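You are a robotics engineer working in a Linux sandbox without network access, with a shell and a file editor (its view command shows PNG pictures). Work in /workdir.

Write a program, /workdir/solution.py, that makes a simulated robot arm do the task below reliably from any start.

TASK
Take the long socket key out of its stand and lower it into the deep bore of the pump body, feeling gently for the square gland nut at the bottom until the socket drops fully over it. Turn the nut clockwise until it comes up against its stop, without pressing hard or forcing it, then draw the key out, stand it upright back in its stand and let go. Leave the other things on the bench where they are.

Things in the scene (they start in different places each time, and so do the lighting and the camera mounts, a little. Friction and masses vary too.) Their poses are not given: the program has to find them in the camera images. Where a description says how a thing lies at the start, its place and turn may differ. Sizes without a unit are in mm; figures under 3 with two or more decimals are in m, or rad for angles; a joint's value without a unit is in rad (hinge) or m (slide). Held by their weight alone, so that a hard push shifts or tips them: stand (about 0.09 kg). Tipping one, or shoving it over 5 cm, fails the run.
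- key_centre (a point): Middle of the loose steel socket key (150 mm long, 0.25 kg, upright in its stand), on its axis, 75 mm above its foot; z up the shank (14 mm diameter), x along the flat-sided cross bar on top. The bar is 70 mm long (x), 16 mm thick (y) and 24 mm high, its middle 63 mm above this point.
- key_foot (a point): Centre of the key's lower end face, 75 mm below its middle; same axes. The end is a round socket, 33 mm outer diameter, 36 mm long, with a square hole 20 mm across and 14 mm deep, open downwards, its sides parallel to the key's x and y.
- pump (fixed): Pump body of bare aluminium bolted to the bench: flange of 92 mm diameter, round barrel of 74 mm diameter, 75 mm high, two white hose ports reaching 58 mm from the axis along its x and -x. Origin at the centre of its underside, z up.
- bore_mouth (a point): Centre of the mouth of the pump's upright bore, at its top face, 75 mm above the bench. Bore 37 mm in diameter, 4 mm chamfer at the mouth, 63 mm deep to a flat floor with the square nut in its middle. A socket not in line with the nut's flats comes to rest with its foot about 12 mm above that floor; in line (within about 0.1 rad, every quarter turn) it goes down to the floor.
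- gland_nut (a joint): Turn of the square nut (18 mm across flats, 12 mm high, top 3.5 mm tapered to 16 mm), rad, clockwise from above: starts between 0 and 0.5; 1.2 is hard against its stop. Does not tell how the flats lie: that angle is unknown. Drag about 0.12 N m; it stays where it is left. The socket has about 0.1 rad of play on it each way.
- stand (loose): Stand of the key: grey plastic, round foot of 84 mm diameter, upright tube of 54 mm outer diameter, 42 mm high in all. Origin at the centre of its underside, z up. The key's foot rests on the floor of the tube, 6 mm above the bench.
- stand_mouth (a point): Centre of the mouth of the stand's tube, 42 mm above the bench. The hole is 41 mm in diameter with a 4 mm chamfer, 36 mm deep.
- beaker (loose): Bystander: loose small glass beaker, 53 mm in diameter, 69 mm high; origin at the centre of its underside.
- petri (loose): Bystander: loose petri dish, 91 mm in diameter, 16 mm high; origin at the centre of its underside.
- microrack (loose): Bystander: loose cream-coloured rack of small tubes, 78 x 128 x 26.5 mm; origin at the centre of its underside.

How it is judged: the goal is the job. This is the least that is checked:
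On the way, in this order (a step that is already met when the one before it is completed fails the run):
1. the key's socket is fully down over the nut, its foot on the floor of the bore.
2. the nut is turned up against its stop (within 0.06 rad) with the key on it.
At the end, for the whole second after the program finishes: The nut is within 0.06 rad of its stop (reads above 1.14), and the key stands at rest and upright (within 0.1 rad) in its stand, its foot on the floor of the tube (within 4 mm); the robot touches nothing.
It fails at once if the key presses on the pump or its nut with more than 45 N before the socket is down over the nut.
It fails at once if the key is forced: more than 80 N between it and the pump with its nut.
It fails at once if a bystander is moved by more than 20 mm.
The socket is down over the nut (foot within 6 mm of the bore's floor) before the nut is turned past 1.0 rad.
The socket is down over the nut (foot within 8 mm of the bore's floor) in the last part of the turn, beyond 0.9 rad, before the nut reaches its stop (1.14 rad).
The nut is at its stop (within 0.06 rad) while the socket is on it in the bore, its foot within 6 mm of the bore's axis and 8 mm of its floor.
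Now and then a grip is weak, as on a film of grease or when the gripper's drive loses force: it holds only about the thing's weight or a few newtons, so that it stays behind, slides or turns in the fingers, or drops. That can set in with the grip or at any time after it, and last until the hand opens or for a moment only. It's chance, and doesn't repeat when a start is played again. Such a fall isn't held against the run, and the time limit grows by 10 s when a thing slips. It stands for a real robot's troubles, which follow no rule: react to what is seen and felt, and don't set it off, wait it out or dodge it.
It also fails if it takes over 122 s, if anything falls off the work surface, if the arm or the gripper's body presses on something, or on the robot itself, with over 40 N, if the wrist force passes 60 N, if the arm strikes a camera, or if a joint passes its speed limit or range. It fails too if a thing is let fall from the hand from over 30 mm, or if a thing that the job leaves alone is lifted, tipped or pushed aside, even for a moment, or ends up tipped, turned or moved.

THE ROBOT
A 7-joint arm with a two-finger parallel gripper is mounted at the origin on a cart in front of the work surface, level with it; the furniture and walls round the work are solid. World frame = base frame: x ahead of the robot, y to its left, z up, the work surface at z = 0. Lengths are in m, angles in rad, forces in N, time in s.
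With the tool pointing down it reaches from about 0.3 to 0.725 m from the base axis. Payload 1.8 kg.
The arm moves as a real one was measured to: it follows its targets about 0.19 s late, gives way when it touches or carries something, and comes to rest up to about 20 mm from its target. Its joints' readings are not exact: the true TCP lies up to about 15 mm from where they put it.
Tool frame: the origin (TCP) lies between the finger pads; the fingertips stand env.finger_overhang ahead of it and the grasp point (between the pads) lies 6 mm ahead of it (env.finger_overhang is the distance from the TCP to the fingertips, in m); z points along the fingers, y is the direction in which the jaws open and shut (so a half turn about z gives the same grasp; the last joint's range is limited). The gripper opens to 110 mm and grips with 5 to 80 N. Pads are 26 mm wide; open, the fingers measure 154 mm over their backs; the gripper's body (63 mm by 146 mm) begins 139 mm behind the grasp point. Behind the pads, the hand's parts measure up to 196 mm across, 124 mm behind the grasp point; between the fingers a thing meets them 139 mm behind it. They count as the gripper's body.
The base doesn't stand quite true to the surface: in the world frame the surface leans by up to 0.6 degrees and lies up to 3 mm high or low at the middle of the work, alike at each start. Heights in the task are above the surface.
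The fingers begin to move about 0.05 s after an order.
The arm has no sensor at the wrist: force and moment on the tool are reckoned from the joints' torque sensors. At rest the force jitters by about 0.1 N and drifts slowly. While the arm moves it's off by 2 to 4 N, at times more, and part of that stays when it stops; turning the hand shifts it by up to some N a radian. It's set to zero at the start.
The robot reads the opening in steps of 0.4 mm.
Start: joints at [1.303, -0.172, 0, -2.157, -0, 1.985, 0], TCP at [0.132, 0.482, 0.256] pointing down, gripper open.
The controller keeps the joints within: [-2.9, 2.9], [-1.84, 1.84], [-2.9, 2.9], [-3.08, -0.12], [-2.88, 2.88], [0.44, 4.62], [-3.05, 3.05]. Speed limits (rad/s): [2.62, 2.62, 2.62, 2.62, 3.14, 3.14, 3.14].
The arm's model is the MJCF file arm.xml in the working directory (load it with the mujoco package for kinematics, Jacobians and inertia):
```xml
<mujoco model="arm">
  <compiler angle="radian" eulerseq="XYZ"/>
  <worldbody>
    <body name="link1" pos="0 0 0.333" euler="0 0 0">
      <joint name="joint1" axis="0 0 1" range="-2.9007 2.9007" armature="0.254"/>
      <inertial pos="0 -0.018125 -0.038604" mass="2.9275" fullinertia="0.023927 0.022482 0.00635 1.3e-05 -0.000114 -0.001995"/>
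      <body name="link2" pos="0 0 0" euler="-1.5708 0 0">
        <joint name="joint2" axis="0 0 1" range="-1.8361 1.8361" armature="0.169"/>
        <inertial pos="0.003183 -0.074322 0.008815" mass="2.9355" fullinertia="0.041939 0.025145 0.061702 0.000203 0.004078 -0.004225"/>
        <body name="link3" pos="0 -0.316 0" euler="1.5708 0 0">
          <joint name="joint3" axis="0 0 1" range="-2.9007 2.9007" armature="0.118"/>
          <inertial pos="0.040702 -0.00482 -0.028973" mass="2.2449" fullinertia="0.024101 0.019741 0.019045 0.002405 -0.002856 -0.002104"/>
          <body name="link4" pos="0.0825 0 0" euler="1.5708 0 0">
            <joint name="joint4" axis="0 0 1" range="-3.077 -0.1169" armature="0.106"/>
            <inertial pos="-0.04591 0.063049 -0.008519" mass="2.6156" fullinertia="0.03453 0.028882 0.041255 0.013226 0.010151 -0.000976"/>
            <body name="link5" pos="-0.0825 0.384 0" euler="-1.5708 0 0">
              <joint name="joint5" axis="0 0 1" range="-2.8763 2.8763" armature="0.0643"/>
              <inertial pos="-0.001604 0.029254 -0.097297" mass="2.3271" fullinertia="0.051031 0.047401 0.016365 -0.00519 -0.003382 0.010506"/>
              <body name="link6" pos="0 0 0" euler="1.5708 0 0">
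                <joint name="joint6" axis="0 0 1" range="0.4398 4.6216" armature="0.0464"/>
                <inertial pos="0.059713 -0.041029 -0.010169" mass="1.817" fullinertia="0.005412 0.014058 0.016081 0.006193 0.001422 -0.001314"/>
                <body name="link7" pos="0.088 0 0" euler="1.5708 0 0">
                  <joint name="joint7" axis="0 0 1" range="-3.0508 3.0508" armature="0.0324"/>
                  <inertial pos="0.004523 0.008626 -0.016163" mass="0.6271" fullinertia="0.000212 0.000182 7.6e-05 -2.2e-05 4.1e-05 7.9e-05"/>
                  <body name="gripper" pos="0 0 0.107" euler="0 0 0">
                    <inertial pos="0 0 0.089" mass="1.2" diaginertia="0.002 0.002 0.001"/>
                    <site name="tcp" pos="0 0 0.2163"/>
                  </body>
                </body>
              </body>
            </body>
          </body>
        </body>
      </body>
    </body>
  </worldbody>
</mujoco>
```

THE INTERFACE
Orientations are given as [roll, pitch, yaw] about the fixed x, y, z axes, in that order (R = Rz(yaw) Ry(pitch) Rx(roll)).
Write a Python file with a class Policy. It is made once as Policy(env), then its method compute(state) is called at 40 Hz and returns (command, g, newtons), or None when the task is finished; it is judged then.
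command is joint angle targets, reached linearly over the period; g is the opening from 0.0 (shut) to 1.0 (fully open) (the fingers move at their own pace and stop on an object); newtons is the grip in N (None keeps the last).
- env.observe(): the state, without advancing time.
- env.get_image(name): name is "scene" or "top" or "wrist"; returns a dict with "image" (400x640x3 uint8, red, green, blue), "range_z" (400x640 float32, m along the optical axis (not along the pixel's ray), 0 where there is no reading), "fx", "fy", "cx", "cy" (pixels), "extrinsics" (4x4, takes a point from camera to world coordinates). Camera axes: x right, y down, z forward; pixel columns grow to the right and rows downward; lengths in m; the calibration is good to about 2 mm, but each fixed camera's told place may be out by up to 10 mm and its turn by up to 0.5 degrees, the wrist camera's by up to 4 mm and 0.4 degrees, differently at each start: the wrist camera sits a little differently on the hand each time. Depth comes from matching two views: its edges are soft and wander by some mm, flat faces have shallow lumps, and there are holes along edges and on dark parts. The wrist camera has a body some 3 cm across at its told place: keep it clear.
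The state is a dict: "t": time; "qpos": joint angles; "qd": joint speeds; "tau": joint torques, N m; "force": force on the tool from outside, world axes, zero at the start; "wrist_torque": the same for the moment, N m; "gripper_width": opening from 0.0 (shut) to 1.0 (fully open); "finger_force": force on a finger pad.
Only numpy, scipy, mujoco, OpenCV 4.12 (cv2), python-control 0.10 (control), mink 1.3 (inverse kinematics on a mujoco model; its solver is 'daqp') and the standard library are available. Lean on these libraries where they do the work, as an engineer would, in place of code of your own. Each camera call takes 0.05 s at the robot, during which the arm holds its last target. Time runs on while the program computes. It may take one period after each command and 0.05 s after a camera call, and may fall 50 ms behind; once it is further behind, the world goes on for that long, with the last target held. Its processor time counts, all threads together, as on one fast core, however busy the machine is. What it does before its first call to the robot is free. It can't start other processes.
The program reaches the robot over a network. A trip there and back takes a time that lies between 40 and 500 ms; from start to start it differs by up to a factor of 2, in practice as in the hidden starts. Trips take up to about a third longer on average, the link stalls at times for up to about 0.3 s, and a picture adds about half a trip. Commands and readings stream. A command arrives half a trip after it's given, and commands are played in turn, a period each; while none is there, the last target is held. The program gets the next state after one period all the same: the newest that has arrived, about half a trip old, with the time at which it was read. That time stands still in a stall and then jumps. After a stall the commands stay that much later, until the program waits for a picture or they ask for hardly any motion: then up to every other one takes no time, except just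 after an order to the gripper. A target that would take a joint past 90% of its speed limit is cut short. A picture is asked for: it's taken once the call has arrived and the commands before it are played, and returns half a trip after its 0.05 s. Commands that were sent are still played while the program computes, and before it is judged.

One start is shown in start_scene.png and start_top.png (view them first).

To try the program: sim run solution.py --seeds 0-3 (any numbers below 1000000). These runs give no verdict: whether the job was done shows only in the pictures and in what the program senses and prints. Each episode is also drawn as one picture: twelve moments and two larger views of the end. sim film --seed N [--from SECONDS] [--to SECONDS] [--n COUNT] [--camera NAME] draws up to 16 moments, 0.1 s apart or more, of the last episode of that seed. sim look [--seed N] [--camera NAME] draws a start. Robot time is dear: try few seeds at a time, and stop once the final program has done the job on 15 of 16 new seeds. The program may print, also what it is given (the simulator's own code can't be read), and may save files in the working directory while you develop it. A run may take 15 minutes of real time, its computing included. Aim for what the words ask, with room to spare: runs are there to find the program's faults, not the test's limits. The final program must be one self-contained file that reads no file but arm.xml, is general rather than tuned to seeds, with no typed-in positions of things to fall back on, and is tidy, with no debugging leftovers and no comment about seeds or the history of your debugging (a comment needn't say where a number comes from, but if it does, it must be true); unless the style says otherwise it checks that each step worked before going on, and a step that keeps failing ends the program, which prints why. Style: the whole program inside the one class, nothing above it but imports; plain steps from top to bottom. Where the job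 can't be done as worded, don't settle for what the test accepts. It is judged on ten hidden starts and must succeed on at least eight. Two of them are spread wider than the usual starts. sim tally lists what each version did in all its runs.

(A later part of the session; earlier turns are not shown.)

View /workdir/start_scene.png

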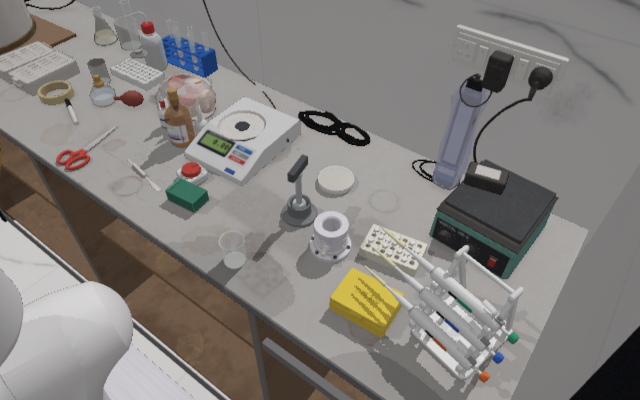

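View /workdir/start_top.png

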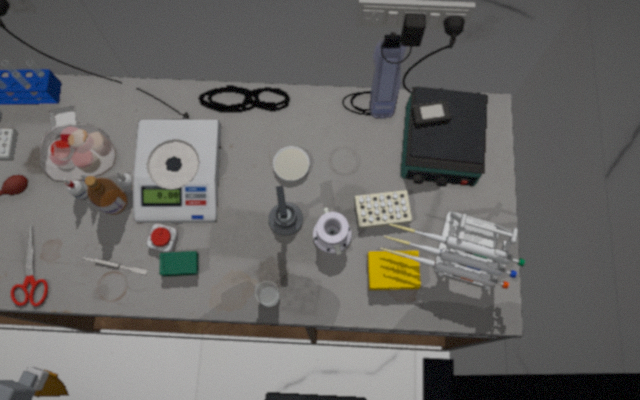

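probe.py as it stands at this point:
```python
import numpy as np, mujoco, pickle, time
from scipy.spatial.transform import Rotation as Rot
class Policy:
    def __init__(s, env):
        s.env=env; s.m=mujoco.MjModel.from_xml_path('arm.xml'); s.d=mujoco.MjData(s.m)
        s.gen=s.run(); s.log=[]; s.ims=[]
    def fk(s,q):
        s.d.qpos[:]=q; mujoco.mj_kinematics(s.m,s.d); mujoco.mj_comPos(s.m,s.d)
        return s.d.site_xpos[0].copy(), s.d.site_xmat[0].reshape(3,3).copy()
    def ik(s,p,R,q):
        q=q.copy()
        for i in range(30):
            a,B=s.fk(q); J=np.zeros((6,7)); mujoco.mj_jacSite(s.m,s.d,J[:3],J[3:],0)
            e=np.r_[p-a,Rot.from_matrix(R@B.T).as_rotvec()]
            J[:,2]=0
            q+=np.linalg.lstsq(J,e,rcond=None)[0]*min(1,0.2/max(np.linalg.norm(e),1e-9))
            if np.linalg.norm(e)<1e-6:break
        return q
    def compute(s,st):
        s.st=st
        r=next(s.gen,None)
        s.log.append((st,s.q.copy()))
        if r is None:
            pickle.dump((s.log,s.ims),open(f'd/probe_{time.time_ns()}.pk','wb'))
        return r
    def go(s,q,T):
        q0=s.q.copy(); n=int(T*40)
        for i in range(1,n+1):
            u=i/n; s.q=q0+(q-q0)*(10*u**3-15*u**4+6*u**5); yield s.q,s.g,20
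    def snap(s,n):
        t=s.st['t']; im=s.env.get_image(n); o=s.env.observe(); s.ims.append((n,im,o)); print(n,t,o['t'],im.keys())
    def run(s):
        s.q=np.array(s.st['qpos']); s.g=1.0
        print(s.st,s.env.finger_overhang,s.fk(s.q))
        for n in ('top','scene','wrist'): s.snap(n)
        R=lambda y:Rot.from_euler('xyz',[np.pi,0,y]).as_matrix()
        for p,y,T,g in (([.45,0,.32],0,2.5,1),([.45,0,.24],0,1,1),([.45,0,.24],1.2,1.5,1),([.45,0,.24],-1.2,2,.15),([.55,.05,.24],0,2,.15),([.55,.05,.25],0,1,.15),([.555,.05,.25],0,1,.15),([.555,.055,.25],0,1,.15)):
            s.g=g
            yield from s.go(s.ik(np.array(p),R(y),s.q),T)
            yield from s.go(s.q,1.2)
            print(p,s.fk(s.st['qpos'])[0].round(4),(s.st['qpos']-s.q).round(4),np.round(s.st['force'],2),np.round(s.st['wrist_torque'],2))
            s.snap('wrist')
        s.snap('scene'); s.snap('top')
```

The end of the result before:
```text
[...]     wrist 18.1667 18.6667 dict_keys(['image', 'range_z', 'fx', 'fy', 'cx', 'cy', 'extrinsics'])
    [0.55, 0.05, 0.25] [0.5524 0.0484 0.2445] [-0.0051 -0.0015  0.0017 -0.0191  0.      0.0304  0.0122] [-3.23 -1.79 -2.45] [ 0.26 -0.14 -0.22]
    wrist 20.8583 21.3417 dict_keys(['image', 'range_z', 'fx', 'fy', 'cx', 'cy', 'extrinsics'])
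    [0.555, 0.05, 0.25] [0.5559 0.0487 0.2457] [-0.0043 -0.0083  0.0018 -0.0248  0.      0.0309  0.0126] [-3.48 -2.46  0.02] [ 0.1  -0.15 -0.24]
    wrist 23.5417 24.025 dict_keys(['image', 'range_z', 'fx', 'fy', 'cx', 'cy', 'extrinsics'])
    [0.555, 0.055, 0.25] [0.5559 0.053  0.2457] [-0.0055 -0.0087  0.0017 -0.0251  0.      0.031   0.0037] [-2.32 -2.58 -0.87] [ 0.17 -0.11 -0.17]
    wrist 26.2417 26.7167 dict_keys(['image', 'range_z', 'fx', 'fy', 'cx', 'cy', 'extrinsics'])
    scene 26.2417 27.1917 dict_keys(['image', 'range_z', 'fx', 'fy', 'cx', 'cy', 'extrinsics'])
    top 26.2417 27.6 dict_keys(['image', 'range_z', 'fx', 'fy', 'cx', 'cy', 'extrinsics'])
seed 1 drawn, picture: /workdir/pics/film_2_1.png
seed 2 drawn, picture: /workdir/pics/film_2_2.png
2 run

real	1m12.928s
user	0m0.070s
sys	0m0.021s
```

```bash
cd /workdir; cat > an1.py <<'E'
import pickle,glob,numpy as np,cv2,mujoco
np.set_printoptions(precision=4,suppress=True,linewidth=160)
m=mujoco.MjModel.from_xml_path('arm.xml'); d=mujoco.MjData(m)
def fk(q):
    d.qpos[:]=q; mujoco.mj_kinematics(m,d); T=np.eye(4);T[:3,3]=d.site_xpos[0];T[:3,:3]=d.site_xmat[0].reshape(3,3);return T
def cloud(im):
    z=im['range_z'];v,u=np.mgrid[:400,:640]
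    P=np.stack([(u-im['cx'])/im['fx']*z,(v-im['cy'])/im['fy']*z,z],-1);E=np.array(im['extrinsics']);return P@E[:3,:3].T+E[:3,3]
def hm(im):
    P=cloud(im);h=cv2.applyColorMap(np.clip((P[...,2]+.02)/.2*255,0,255).astype('u1'),cv2.COLORMAP_TURBO);h[im['range_z']==0]=0;return h
if __name__=='__main__':
  for k,f in enumerate(sorted(glob.glob('d/probe*'))):
    log,ims=pickle.load(open(f,'rb'))
    for n,im,o in ims[:7]:
        print(n,im['fx'],im['fy'],im['cx'],im['cy']); print(im['extrinsics'] if n!='wrist' else np.linalg.inv(fk(o['qpos']))@im['extrinsics'])
    cv2.imwrite(f'm{k}.png',np.vstack([np.hstack([ims[i][1]['image'][...,::-1],hm(ims[i][1])]) for i in (0,1,3,4,7)]))
E
python an1.py
```

View /workdir/m0.png

View /workdir/pics/film_2_1.png

```text
top 577.60740836684 577.60740836684 322.7242140810006 201.3777724056598
[[ 0.0465 -0.9639  0.2621  0.2503]
 [-0.9989 -0.0427  0.0202 -0.0181]
 [-0.0083 -0.2627 -0.9648  1.3323]
 [ 0.      0.      0.      1.    ]]
scene 478.98907832950863 478.98907832950863 323.62518592238246 199.8635187974766
[[ 0.5683 -0.5875  0.576   0.0318]
 [-0.8228 -0.4034  0.4003 -0.4046]
 [-0.0028 -0.7015 -0.7127  0.8254]
 [ 0.      0.      0.      1.    ]]
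wrist 377.4179563566112 377.4179563566112 316.4687655197153 203.01883070305865
[[-0.0004 -0.9776 -0.2105  0.0688]
 [ 1.     -0.0007  0.001   0.0125]
 [-0.0011 -0.2105  0.9776 -0.196 ]
 [ 0.      0.      0.      1.    ]]
wrist 377.4179563566112 377.4179563566112 316.4687655197153 203.01883070305865
[[-0.0005 -0.9776 -0.2105  0.0688]
 [ 1.     -0.0007  0.001   0.0125]
 [-0.0011 -0.2105  0.9776 -0.196 ]
 [ 0.      0.      0.      1.    ]]
wrist 377.4179563566112 377.4179563566112 316.4687655197153 203.01883070305865
[[-0.0006 -0.9776 -0.2105  0.0688]
 [ 1.     -0.0008  0.0009  0.0126]
 [-0.0011 -0.2105  0.9776 -0.196 ]
 [ 0.      0.      0.      1.    ]]
wrist 377.4179563566112 377.4179563566112 316.4687655197153 203.01883070305865
[[-0.0005 -0.9776 -0.2105  0.0688]
 [ 1.     -0.0007  0.001   0.0125]
 [-0.0011 -0.2105  0.9776 -0.196 ]
 [ 0.      0.      0.      1.    ]]
wrist 377.4179563566112 377.4179563566112 316.4687655197153 203.01883070305865
[[-0.0004 -0.9776 -0.2104  0.0688]
 [ 1.     -0.0007  0.001   0.0125]
 [-0.0011 -0.2104  0.9776 -0.196 ]
 [ 0.      0.      0.      1.    ]]
top 577.60740836684 577.60740836684 322.7242140810006 201.3777724056598
[[ 0.07   -0.9573  0.2806  0.2402]
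 [-0.9975 -0.065   0.0272 -0.0274]
 [-0.0078 -0.2818 -0.9594  1.3657]
 [ 0.      0.      0.      1.    ]]
scene 478.98907832950863 478.98907832950863 323.62518592238246 199.8635187974766
[[ 0.5704 -0.5917  0.5696  0.008 ]
 [-0.8213 -0.4113  0.3952 -0.4212]
 [ 0.0004 -0.6933 -0.7207  0.8313]
 [ 0.      0.      0.      1.    ]]
wrist 377.4179563566112 377.4179563566112 316.4687655197153 203.01883070305865
[[-0.0005 -0.9776 -0.2105  0.0688]
 [ 1.     -0.0007  0.0009  0.0125]
 [-0.0011 -0.2105  0.9776 -0.196 ]
 [ 0.      0.      0.      1.    ]]
wrist 377.4179563566112 377.4179563566112 316.4687655197153 203.01883070305865
[[-0.0005 -0.9776 -0.2104  0.0688]
 [ 1.     -0.0007  0.0009  0.0126]
 [-0.0011 -0.2104  0.9776 -0.196 ]
 [ 0.      0.      0.      1.    ]]
wrist 377.4179563566112 377.4179563566112 316.4687655197153 203.01883070305865
[[-0.0005 -0.9776 -0.2104  0.0688]
 [ 1.     -0.0007  0.0009  0.0126]
 [-0.0011 -0.2104  0.9776 -0.196 ]
 [ 0.      0.      0.      1.    ]]
wrist 377.4179563566112 377.4179563566112 316.4687655197153 203.01883070305865
[[-0.0005 -0.9776 -0.2105  0.0688]
 [ 1.     -0.0007  0.0009  0.0126]
 [-0.0011 -0.2105  0.9776 -0.196 ]
 [ 0.      0.      0.      1.    ]]
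wrist 377.4179563566112 377.4179563566112 316.4687655197153 203.01883070305865
[[-0.0004 -0.9776 -0.2105  0.0688]
 [ 1.     -0.0006  0.001   0.0125]
 [-0.0011 -0.2105  0.9776 -0.196 ]
 [ 0.      0.      0.      1.    ]]
```

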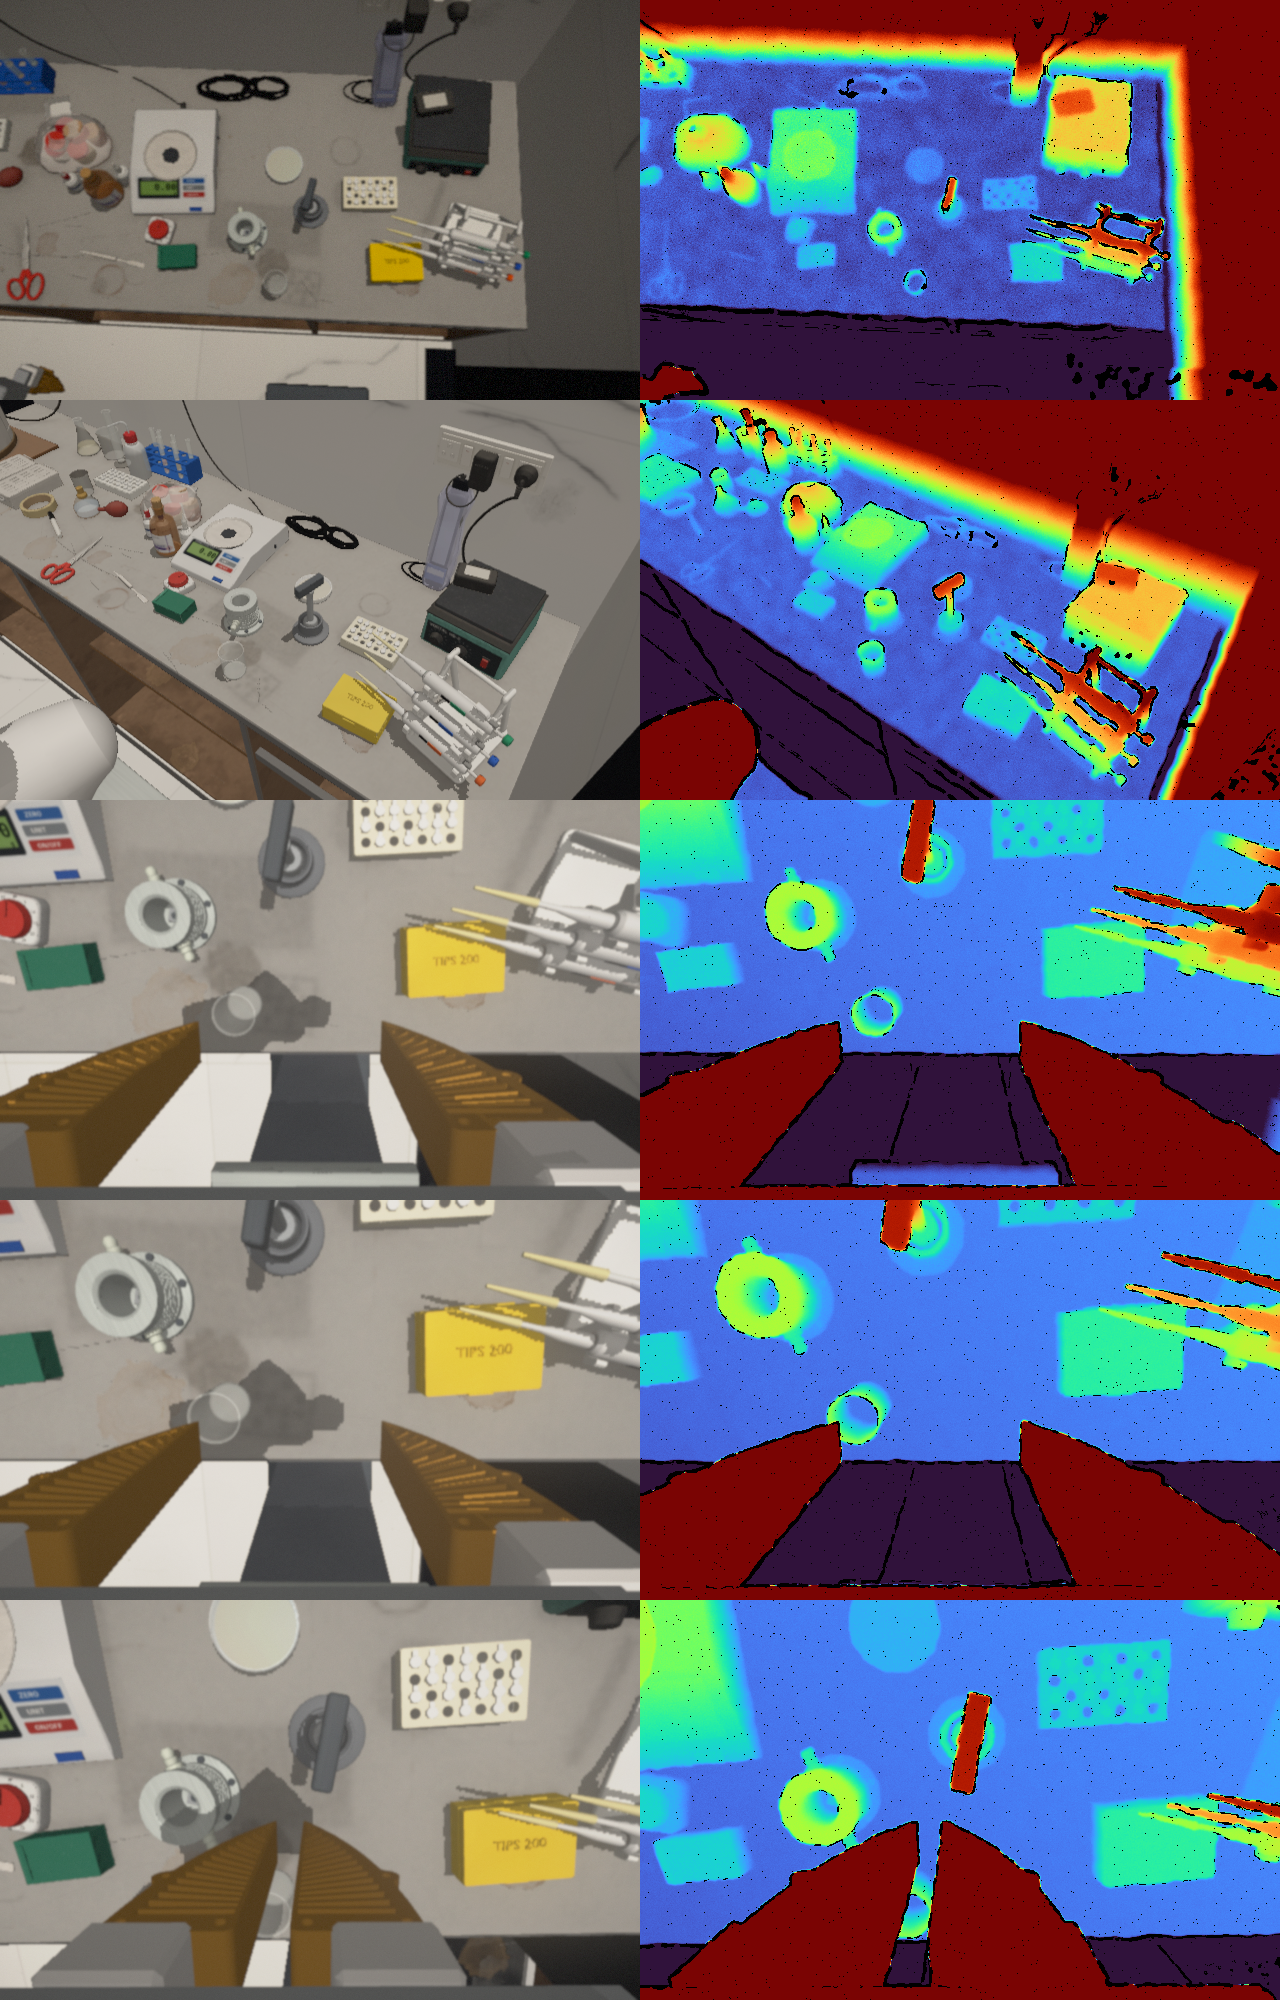

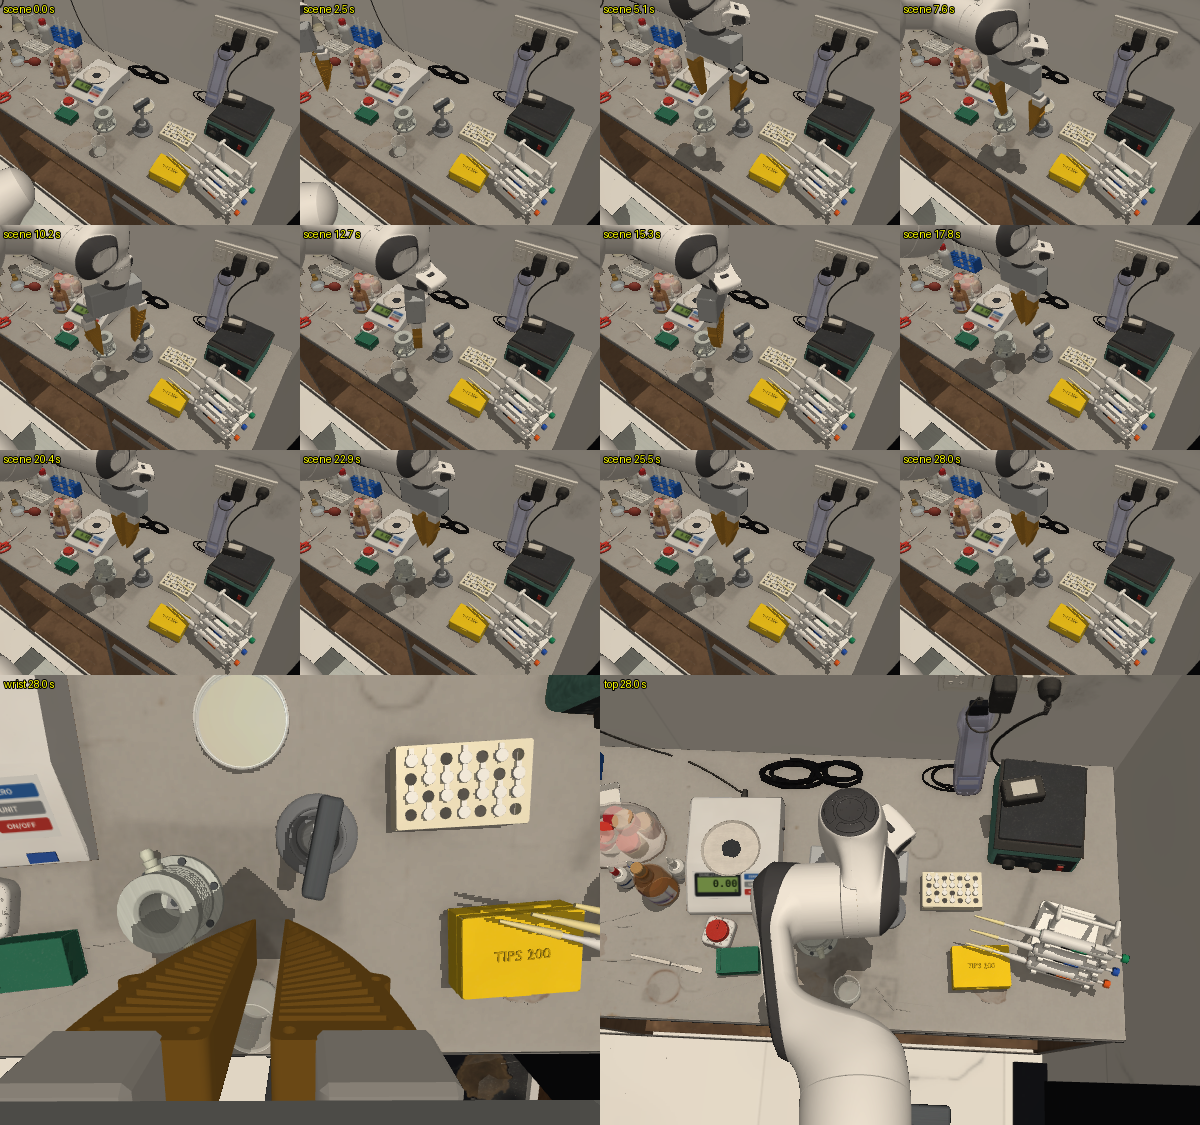

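```bash
cd /workdir; cat > an2.py <<'E'
import pickle,glob,numpy as np,matplotlib.pyplot as plt
log,ims=pickle.load(open(sorted(glob.glob('d/probe*'))[0],'rb'))
t=np.array([l[0]['t'] for l in log]);q=np.array([l[0]['qpos'] for l in log]);c=np.array([l[1] for l in log]);F=np.array([l[0]['force'] for l in log]);M=np.array([l[0]['wrist_torque'] for l in log]);qd=np.array([l[0]['qd'] for l in log])
f,a=plt.subplots(5,2,figsize=(18,14));a=a.ravel()
for j in range(7):a[j].plot(t,q[:,j],'.',ms=2);a[j].plot(t,c[:,j])
a[7].plot(t,F);a[8].plot(t,M);a[9].plot(t[1:],np.diff(t),'.')
plt.tight_layout();plt.savefig('m.png',dpi=90)
print(q[-20:].std(0),qd[-20:].std(0))
E
python an2.py
```

View /workdir/m.png

```text
[2.32556988e-05 2.54656036e-05 2.24905667e-05 3.17003128e-05
 3.02335322e-05 2.45447620e-05 1.98453562e-05] [0.00046295 0.00044558 0.00044785 0.00057821 0.00028806 0.00049171
 0.00045955]
```

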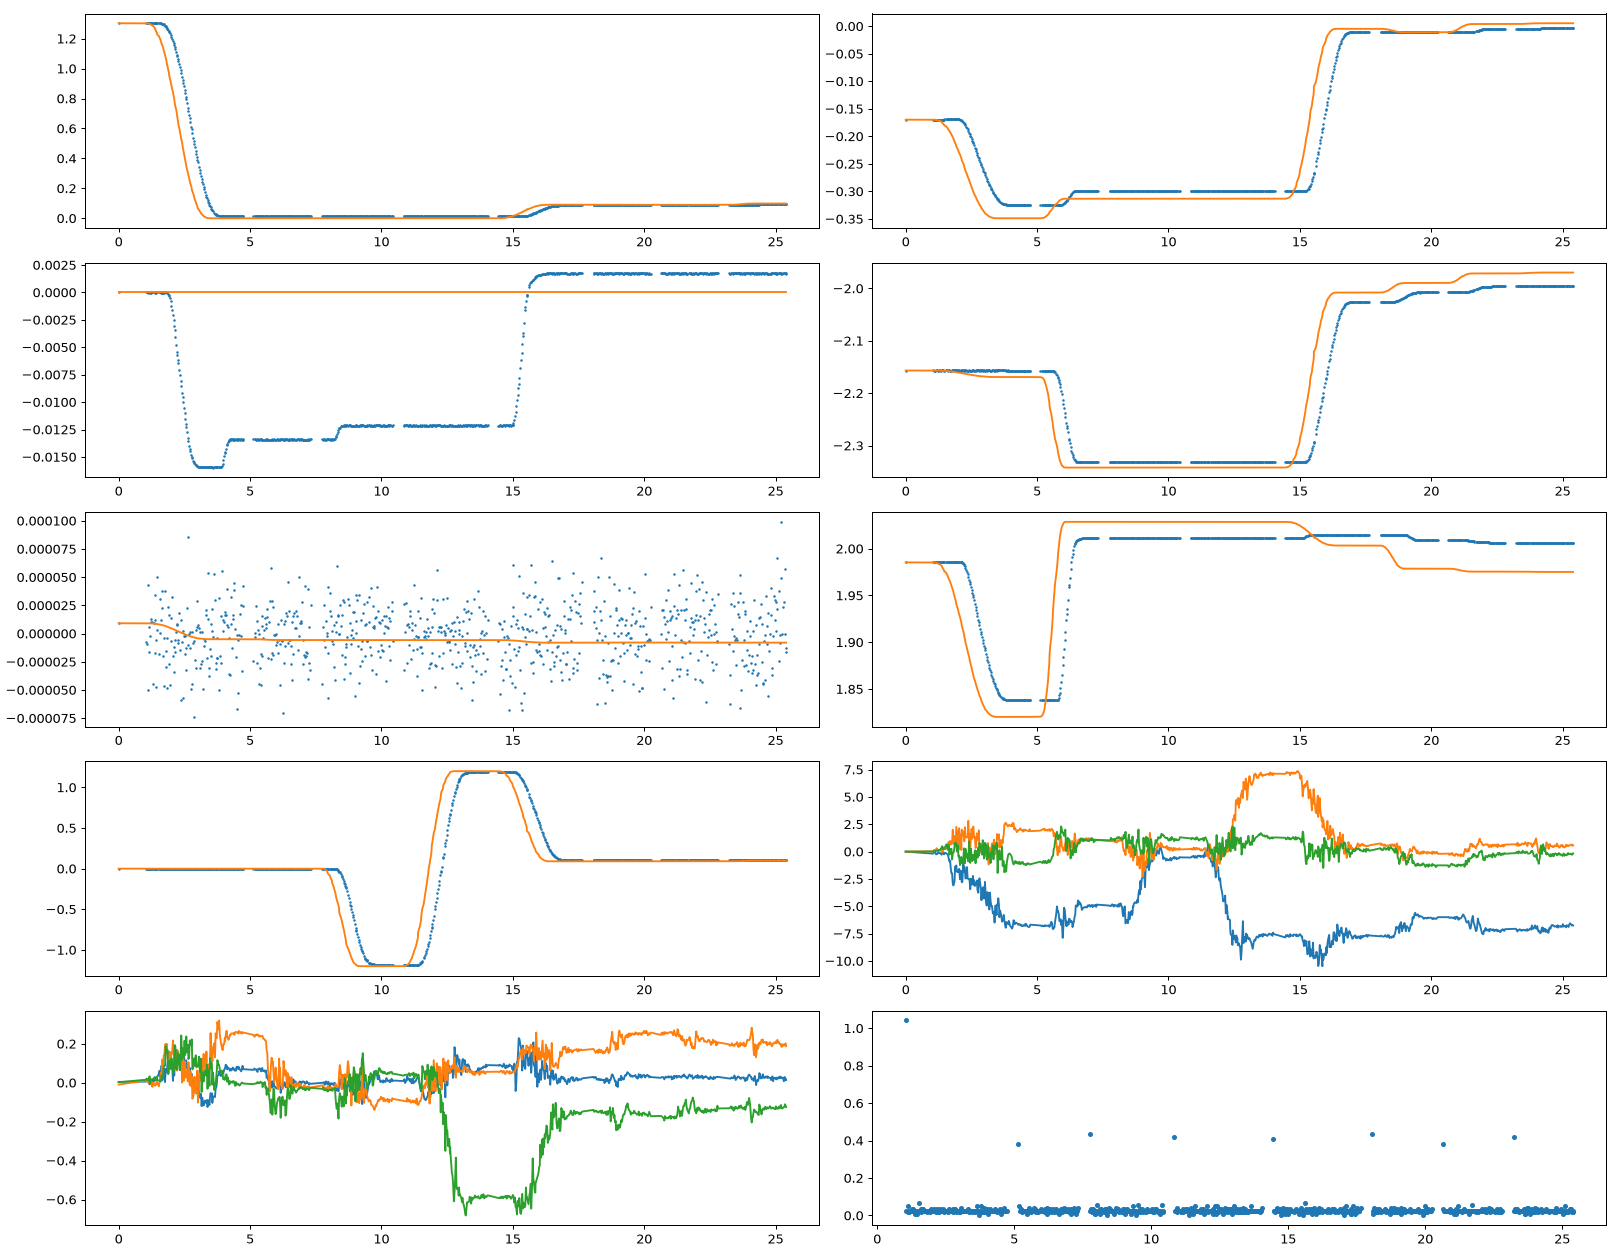

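```bash
cd /workdir; python - <<'E'
s=open('probe.py').read()
i=s.index('    def run(s):')
s=s[:i].replace('d/probe_','d/ident_')+'''    def run(s):
        s.q=np.array(s.st['qpos']); s.g=1.0
        R=lambda y:Rot.from_euler('xyz',[np.pi,0,y]).as_matrix()
        rng=np.random.default_rng(0)
        for p,amp,f0,f1,T in (([.5,0,.36],.07,.08,.5,20),([.6,-.1,.33],.04,.03,.25,25),([.42,.1,.33],.03,.3,2.,10)):
            yield from s.go(s.ik(np.array(p),R(0),s.q),2.5)
            q0=s.q.copy(); fr=rng.uniform(f0,f1,(3,7)); ph=rng.uniform(0,6.28,(3,7))
            for i in range(T*40):
                t=i/40; w=min(1,t,T-t)
                s.q=q0+w*amp*np.sin(2*np.pi*fr*t+ph).sum(0)*np.array([.7,.5,.7,.6,1,1,1.5]); yield s.q,1.,20
        yield from s.go(s.q,1)
'''
open('ident.py','w').write(s)
E
sim run ident.py --seeds 3
```

```text
seed 3: ran (64.98 s)
  peaks (forces smoothed over 0.04 s; joint_speed as a share of its limit): {'wrist_N': 5.01, 'joint_speed': 0.37}
seed 3 drawn, picture: /workdir/pics/film_3_3.png
1 run
```

```bash
cd /workdir; cat > fit.py <<'E'
import pickle,glob,numpy as np,mujoco,matplotlib.pyplot as plt
from scipy.signal import savgol_filter
np.set_printoptions(precision=3,suppress=True,linewidth=160)
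m=mujoco.MjModel.from_xml_path('arm.xml'); d=mujoco.MjData(m)
log,_=pickle.load(open(sorted(glob.glob('d/ident*'))[0],'rb'))
t=np.array([l[0]['t'] for l in log]);q=np.array([l[0]['qpos'] for l in log]);c=np.array([l[1] for l in log]);qd=np.array([l[0]['qd'] for l in log]);tau=np.array([l[0]['tau'] for l in log])
k=np.arange(len(t))/40
_,u=np.unique(t,return_index=True)
tt=np.arange(0,t[-1],.025)
from scipy.interpolate import CubicSpline
Q=CubicSpline(t[u],q[u])(tt);V=CubicSpline(t[u],qd[u])(tt);A=savgol_filter(V,7,2,deriv=1,delta=.025,axis=0)
Js=[];I=[];G=[]
for a,b,e in zip(Q,V,A):
    d.qpos[:]=a;d.qvel[:]=b;d.qacc[:]=e;mujoco.mj_inverse(m,d);x=d.qfrc_inverse.copy();J=np.zeros((6,7));mujoco.mj_jacSite(m,d,J[:3],J[3:],0);Js.append(J)
    d.qvel[:]=0;d.qacc[:]=0;mujoco.mj_inverse(m,d);I.append(x-d.qfrc_inverse);G.append(d.qfrc_inverse.copy())
Js=np.array(Js);I=np.array(I);G=np.array(G)
def fit(sel,delay,off):
    C=np.stack([np.interp(tt-delay,k,c[:,j]) for j in range(7)],1);E=C-Q
    Jp=Js[:,:3]+off*np.cross(Js[:,3:],np.array([0,0,1.])[None,:,None],axis=1);Jr=Js[:,3:]
    Kp=np.einsum('nij,nik->njk',Jp,Jp);Kr=np.einsum('nij,nik->njk',Jr,Jr)
    dg=lambda x:x[:,:,None]*np.eye(7);mv=lambda K,x:np.einsum('njk,nk->nj',K,x)[...,None]
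    X=np.concatenate([dg(E),mv(Kp,E),mv(Kr,E),-dg(V),-mv(Kp,V),-mv(Kr,V),-dg(np.sign(V)),dg(np.ones_like(V))],2)
    ok=(abs(V)>.01)&sel[:,None]
    # fix the scale with joint stiffness 1 as regressand
    x=np.linalg.lstsq(X[ok],I[ok],rcond=None)[0];return x,np.std(X[ok]@x-I[ok])/np.linalg.norm(x[:7]),X@x-I,ok
if __name__=='__main__':
  plt.figure();plt.plot(k,t-k);plt.savefig('m2.png')
  for a,b in ((3,22),(26,50),(53,62),(3,62)):
    sel=(tt>a)&(tt<b)
    for off in (0,.2163):
        r=[(fit(sel,dl,off)[1],dl) for dl in np.arange(0,.6,.02)];e,dl=min(r);x=fit(sel,dl,off)[0]
        print(a,b,off,e,dl,'\nK',x[:9],'\nD',x[9:18],'\nf',x[18:25],'b',x[25:])
E
python fit.py
```

View /workdir/m2.png

```text
3 22 0 0.005572200748314256 0.32 
K [ 18.89   40.595  13.085  24.138  13.505  22.253  -2.419 208.085   8.557] 
D [ 2.834  5.196  0.078  3.591  2.033  2.18  -0.17  23.166  0.94 ] 
f [0.258 0.533 0.348 0.559 0.608 0.846 0.073] b [ 0.031  0.856  0.059 -0.33   0.007  0.08  -0.001]
3 22 0.2163 0.005588648273546269 0.28 
K [ 11.276  20.53   17.151  15.48    7.742  12.137  -0.765 267.405   8.916] 
D [ 2.976  4.154  1.263  3.387  1.245  1.423  0.024 38.149  1.471] 
f [0.164 0.577 0.384 0.48  0.269 0.409 0.074] b [ 0.06   0.915  0.096 -0.47  -0.001 -0.012  0.008]
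26 50 0 0.0024353349045074277 0.18 
K [ 5.096 32.254 12.676  6.538 13.154  7.375  1.783 47.659  1.469] 
D [ 2.553  8.284  2.433 -0.504  3.067  1.538  0.464  7.624  0.215] 
f [0.047 0.34  0.161 0.244 0.28  0.251 0.043] b [ 0.021  0.419  0.051 -0.077  0.002  0.031  0.006]
26 50 0.2163 0.0007923175657318432 0.26 
K [ 29.431  35.21   36.255  15.709  17.045  20.858   8.39  258.417   9.71 ] 
D [ 5.188  6.357  5.234  3.013  2.057  1.706  1.474 29.963  1.279] 
f [0.585 0.946 0.574 0.559 0.429 0.619 0.232] b [ 0.043  1.177  0.119 -0.474  0.001  0.024  0.028]
53 62 0 0.006915319365514732 0.3 
K [ 49.992  61.576  74.227  -0.854 -25.101  -6.029  -1.611 326.305  -1.336] 
D [ 7.255 11.46   8.425  4.763 -1.378  0.859 -0.064 30.85  -0.241] 
f [ 0.763  0.633  0.49   0.121  0.051  0.307 -0.042] b [-0.143  1.131  0.114 -0.477  0.074  0.034 -0.004]
53 62 0.2163 0.008945911619015158 0.56 
K [   7.883 -111.899   13.555   15.638   -9.475  -10.564   -9.925  552.313   11.066] 
D [ -0.765  21.167   0.256  -4.019   1.002   1.483   0.78  -69.935  -1.16 ] 
f [ 0.264 -0.375  0.04  -0.247 -0.052 -0.06  -0.039] b [ 0.02  -0.069  0.066 -0.768 -0.026 -0.079 -0.01 ]
3 62 0 0.005924366772413311 0.3 
K [ 32.86   60.713  42.964  17.121  -4.401   5.594  -3.018 228.186   3.671] 
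D [ 5.019 10.038  4.998  4.617  0.658  0.657 -0.345 23.726  0.432] 
f [0.358 0.724 0.496 0.409 0.209 0.505 0.   ] b [ 0.015  1.091  0.077 -0.362  0.028  0.038 -0.004]
3 62 0.2163 0.006794125264534025 0.3 
K [ 31.219  28.709  29.29   12.092   2.26    8.913  -3.875 371.469   4.985] 
D [ 3.523  5.013  3.319  3.022  0.465  0.654 -0.499 41.591  0.647] 
f [0.609 0.836 0.494 0.502 0.112 0.298 0.002] b [ 0.06   1.289  0.125 -0.626  0.01  -0.014 -0.005]
```

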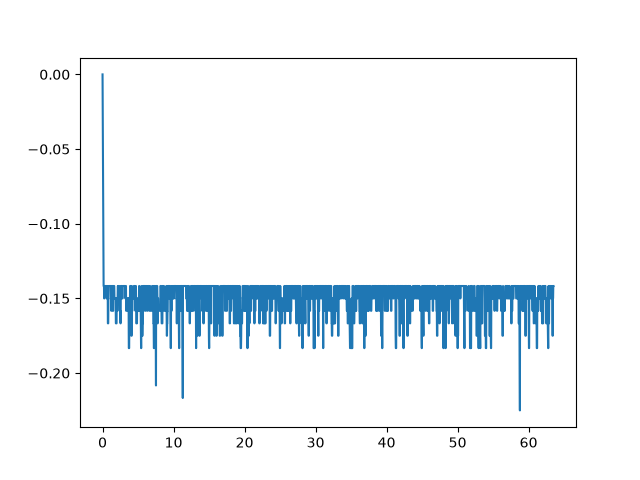

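```bash
cd /workdir; cat > fit2.py <<'E'
from fit import *
x0=np.r_[40,30,50,25,35,25,10,400,15, 4,6,5,5,3,2,1,37,2]
def res(delay,off=.2163):
    C=np.stack([np.interp(tt-delay,k,c[:,j]) for j in range(7)],1);E=C-Q
    Jp=Js[:,:3]+off*np.cross(Js[:,3:],np.array([0,0,1.])[None,:,None],axis=1);Jr=Js[:,3:]
    Kp=np.einsum('nij,nik->njk',Jp,Jp);Kr=np.einsum('nij,nik->njk',Jr,Jr)
    dg=lambda x:x[:,:,None]*np.eye(7);mv=lambda K,x:np.einsum('njk,nk->nj',K,x)[...,None]
    X=np.concatenate([dg(E),mv(Kp,E),mv(Kr,E),-dg(V),-mv(Kp,V),-mv(Kr,V)],2)
    return X@x0-I
f,a=plt.subplots(7,2,figsize=(18,16))
r=res(.26)
for j in range(7):
    s=(tt>26)&(tt<50);a[j,0].plot(V[s,j],r[s,j],'.',ms=3);a[j,0].grid();a[j,1].plot(tt,r[:,j]);a[j,1].set_ylim(-4,4)
plt.tight_layout();plt.savefig('m.png',dpi=80)
E
python fit2.py
```

View /workdir/m.png

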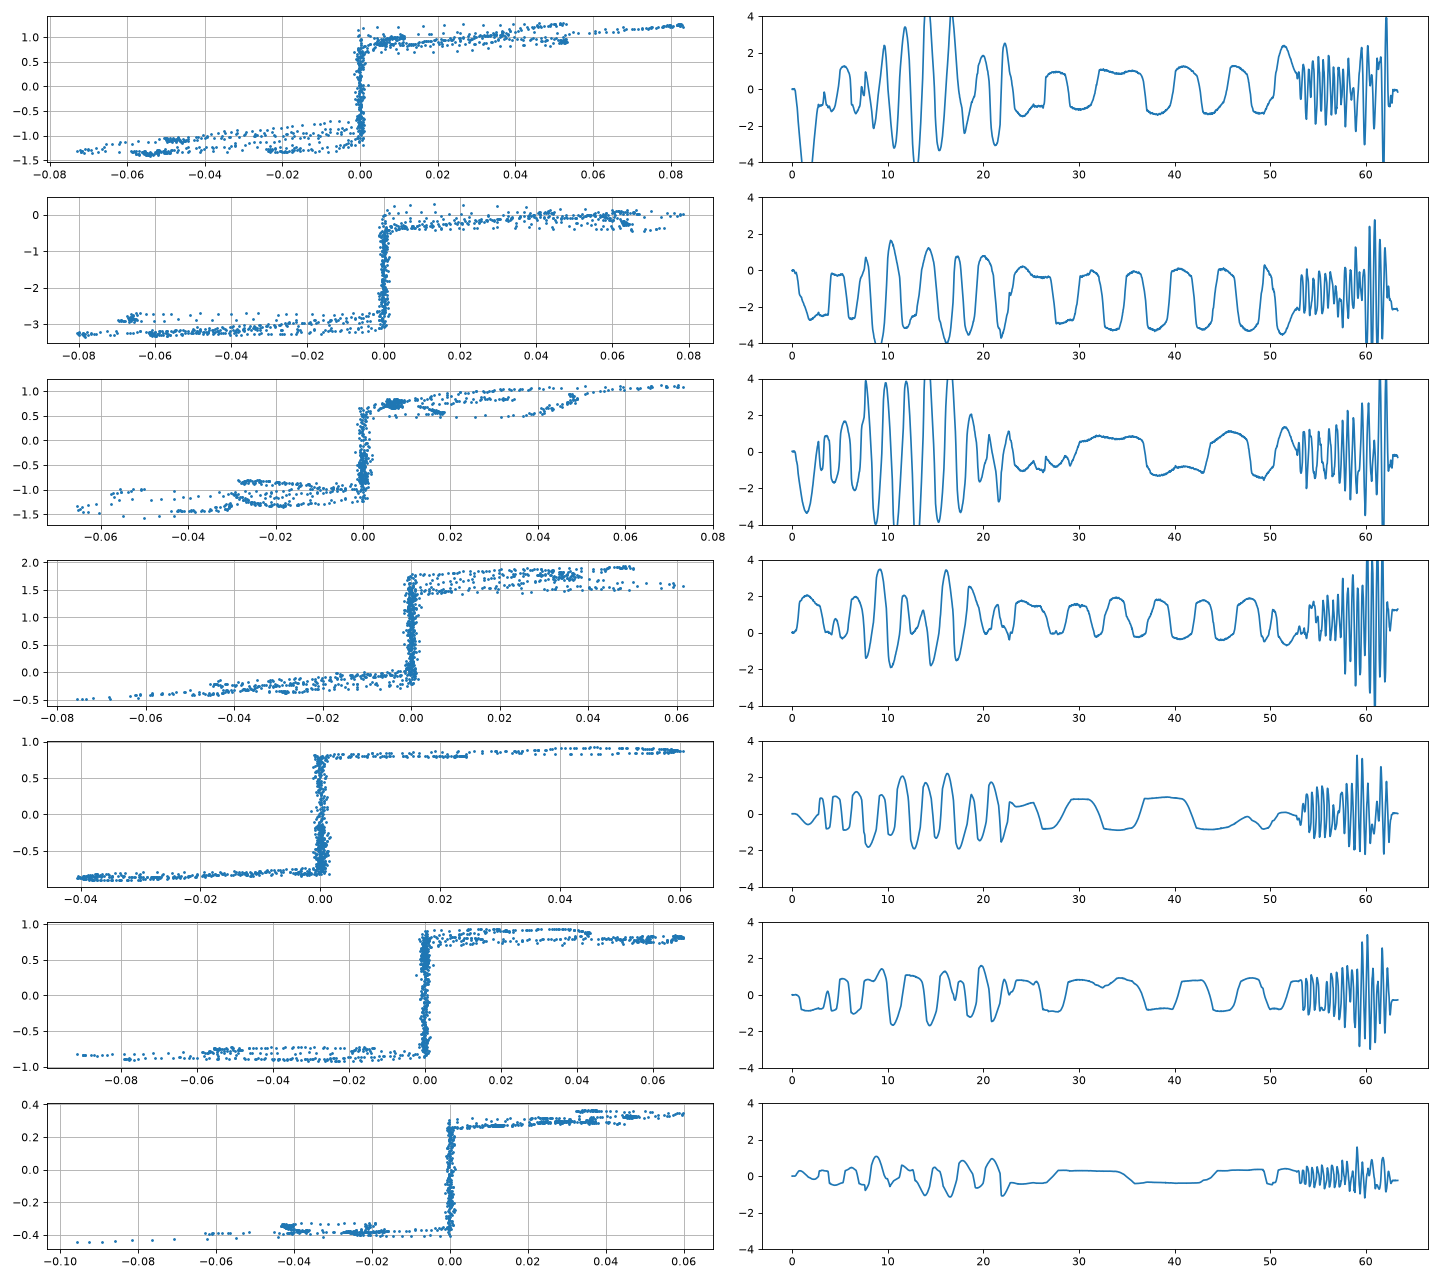

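```bash
cd /workdir; cat > fit3.py <<'E'
from fit import *
from scipy.optimize import least_squares
dg=lambda x:x[:,:,None]*np.eye(7);mv=lambda K,x:np.einsum('njk,nk->nj',K,x)[...,None]
def XX(delay,off):
    C=np.stack([np.interp(tt-delay,k,c[:,j]) for j in range(7)],1);E=C-Q
    Jp=Js[:,:3]+off*np.cross(Js[:,3:],ZZ[:,:,None],axis=1);Jr=Js[:,3:]
    Kp=np.einsum('nij,nik->njk',Jp,Jp);Kr=np.einsum('nij,nik->njk',Jr,Jr)
    return np.concatenate([dg(E),mv(Kp,E),mv(Kr,E),-dg(V),-mv(Kp,V),-mv(Kr,V),-dg(np.sign(V)),dg(np.ones_like(V)),-dg(np.sign(V)*abs(G))[...,[1,3]]],2)
ZZ=-Js[:,3:,6]
x=np.r_[40,30,50,25,35,25,10,400,15, 4,6,5,5,3,2,1,37,2, .9,1.3,.8,.8,.8,.8,.3, 0,1.6,.15,-.75,0,0,.04,0,0]
ok=abs(V)>.006
W=(tt//1.5).astype(int);dls=np.arange(.1,.6,.004)
off=.2163
XS=[XX(dl,off) for dl in dls]
for it in range(6):
    R=np.array([np.bincount(W,(((X@x-I)*ok)**2).sum(1)) for X in XS]);best=dls[R.argmin(0)];e=R.min(0)/np.maximum(np.bincount(W,ok.sum(1)),1)
    X=XX(best[W],off);good=ok&(e<np.percentile(e,80))[W][:,None]
    fixed=[0];free=[i for i in range(len(x)) if i not in fixed]
    x[free]=np.linalg.lstsq(X[good][:,free],(I-X[...,fixed]@x[fixed])[good],rcond=None)[0]
    print(np.std((X@x-I)[good]))
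print(best,np.sqrt(e));print('K',x[:9],'\nD',x[9:18],'\nf',x[18:25],'b',x[25:])
for o in (.15,.18,.2,.2163,.23,.25):
    X=XX(best[W],o);y=np.linalg.lstsq(X[good],I[good],rcond=None)[0];print(o,np.std((X@y-I)[good]),y[:18])
X=XX(best[W],off);r=X@x-I
f,a=plt.subplots(7,2,figsize=(18,16))
for j in range(7):
    s=good[:,j];a[j,0].plot(V[s,j],r[s,j],'.',ms=3);a[j,0].grid();a[j,1].plot(tt[s],r[s,j],'.',ms=3)
plt.tight_layout();plt.savefig('m.png',dpi=70)
E
python fit3.py
```

View /workdir/m.png

```text
0.07356298902687233
0.0578895481300103
0.056691134457853835
0.056352898844365534
0.056289295964756285
0.056270384035757834
[0.284 0.284 0.276 0.276 0.284 0.324 0.328 0.328 0.328 0.328 0.324 0.328 0.324 0.332 0.324 0.292 0.284 0.26  0.276 0.276 0.272 0.288 0.3   0.28  0.288 0.296
 0.288 0.288 0.296 0.292 0.292 0.292 0.292 0.284 0.288 0.268 0.272 0.272 0.284 0.312 0.32  0.324 0.1  ] [0.142 0.062 0.07  0.069 0.078 0.229 0.058 0.061 0.056 0.084 0.073 0.061 0.041 0.053 0.044 0.112 0.051 0.067 0.042 0.027 0.046 0.047 0.034 0.039 0.058 0.028
 0.039 0.038 0.035 0.053 0.039 0.041 0.046 0.07  0.067 0.24  0.287 0.268 0.389 0.514 0.292 0.324 0.   ]
K [ 40.     30.289  51.426  26.151  33.948  25.191   9.278 402.655  14.738] 
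D [ 5.628  6.345  6.465  5.827  3.568  2.323  1.105 35.567  1.922] 
f [0.849 0.413 0.81  2.996 0.768 0.764 0.303] b [ 0.042  1.504  0.161 -0.728 -0.022  0.004  0.04   0.022 -0.088]
0.15 0.11893368469029406 [ 35.509  36.619  43.732  19.408  45.786  32.199   7.22  350.424  10.784   5.254   6.7     5.446   5.028   5.466   3.411   1.03   32.09    1.188]
0.18 0.08130330305957487 [ 37.979  33.921  47.576  22.428  42.351  29.992   8.324 381.726  12.846   5.467   6.531   5.938   5.431   4.846   3.031   1.093  34.456   1.545]
0.2 0.06134330195306202 [ 39.763  31.99   49.999  24.567  38.45   27.654   8.912 396.188  13.992   5.642   6.437   6.274   5.682   4.227   2.675   1.108  35.299   1.765]
0.2163 0.056178449079784656 [ 41.184  30.407  51.718  26.267  34.219  25.249   9.255 402.721  14.703   5.792   6.376   6.53    5.856   3.597   2.329   1.101  35.444   1.919]
0.23 0.06323753086079706 [ 42.279  29.114  52.885  27.592  29.953  22.927   9.429 403.958  15.105   5.913   6.335   6.717   5.97    2.989   2.008   1.08   35.158   2.024]
0.25 0.0869398581233909 [ 43.581  27.36   53.976  29.227  22.728  19.173   9.468 398.265  15.319   6.06    6.294   6.917   6.064   2.002   1.509   1.029  34.075   2.123]
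```

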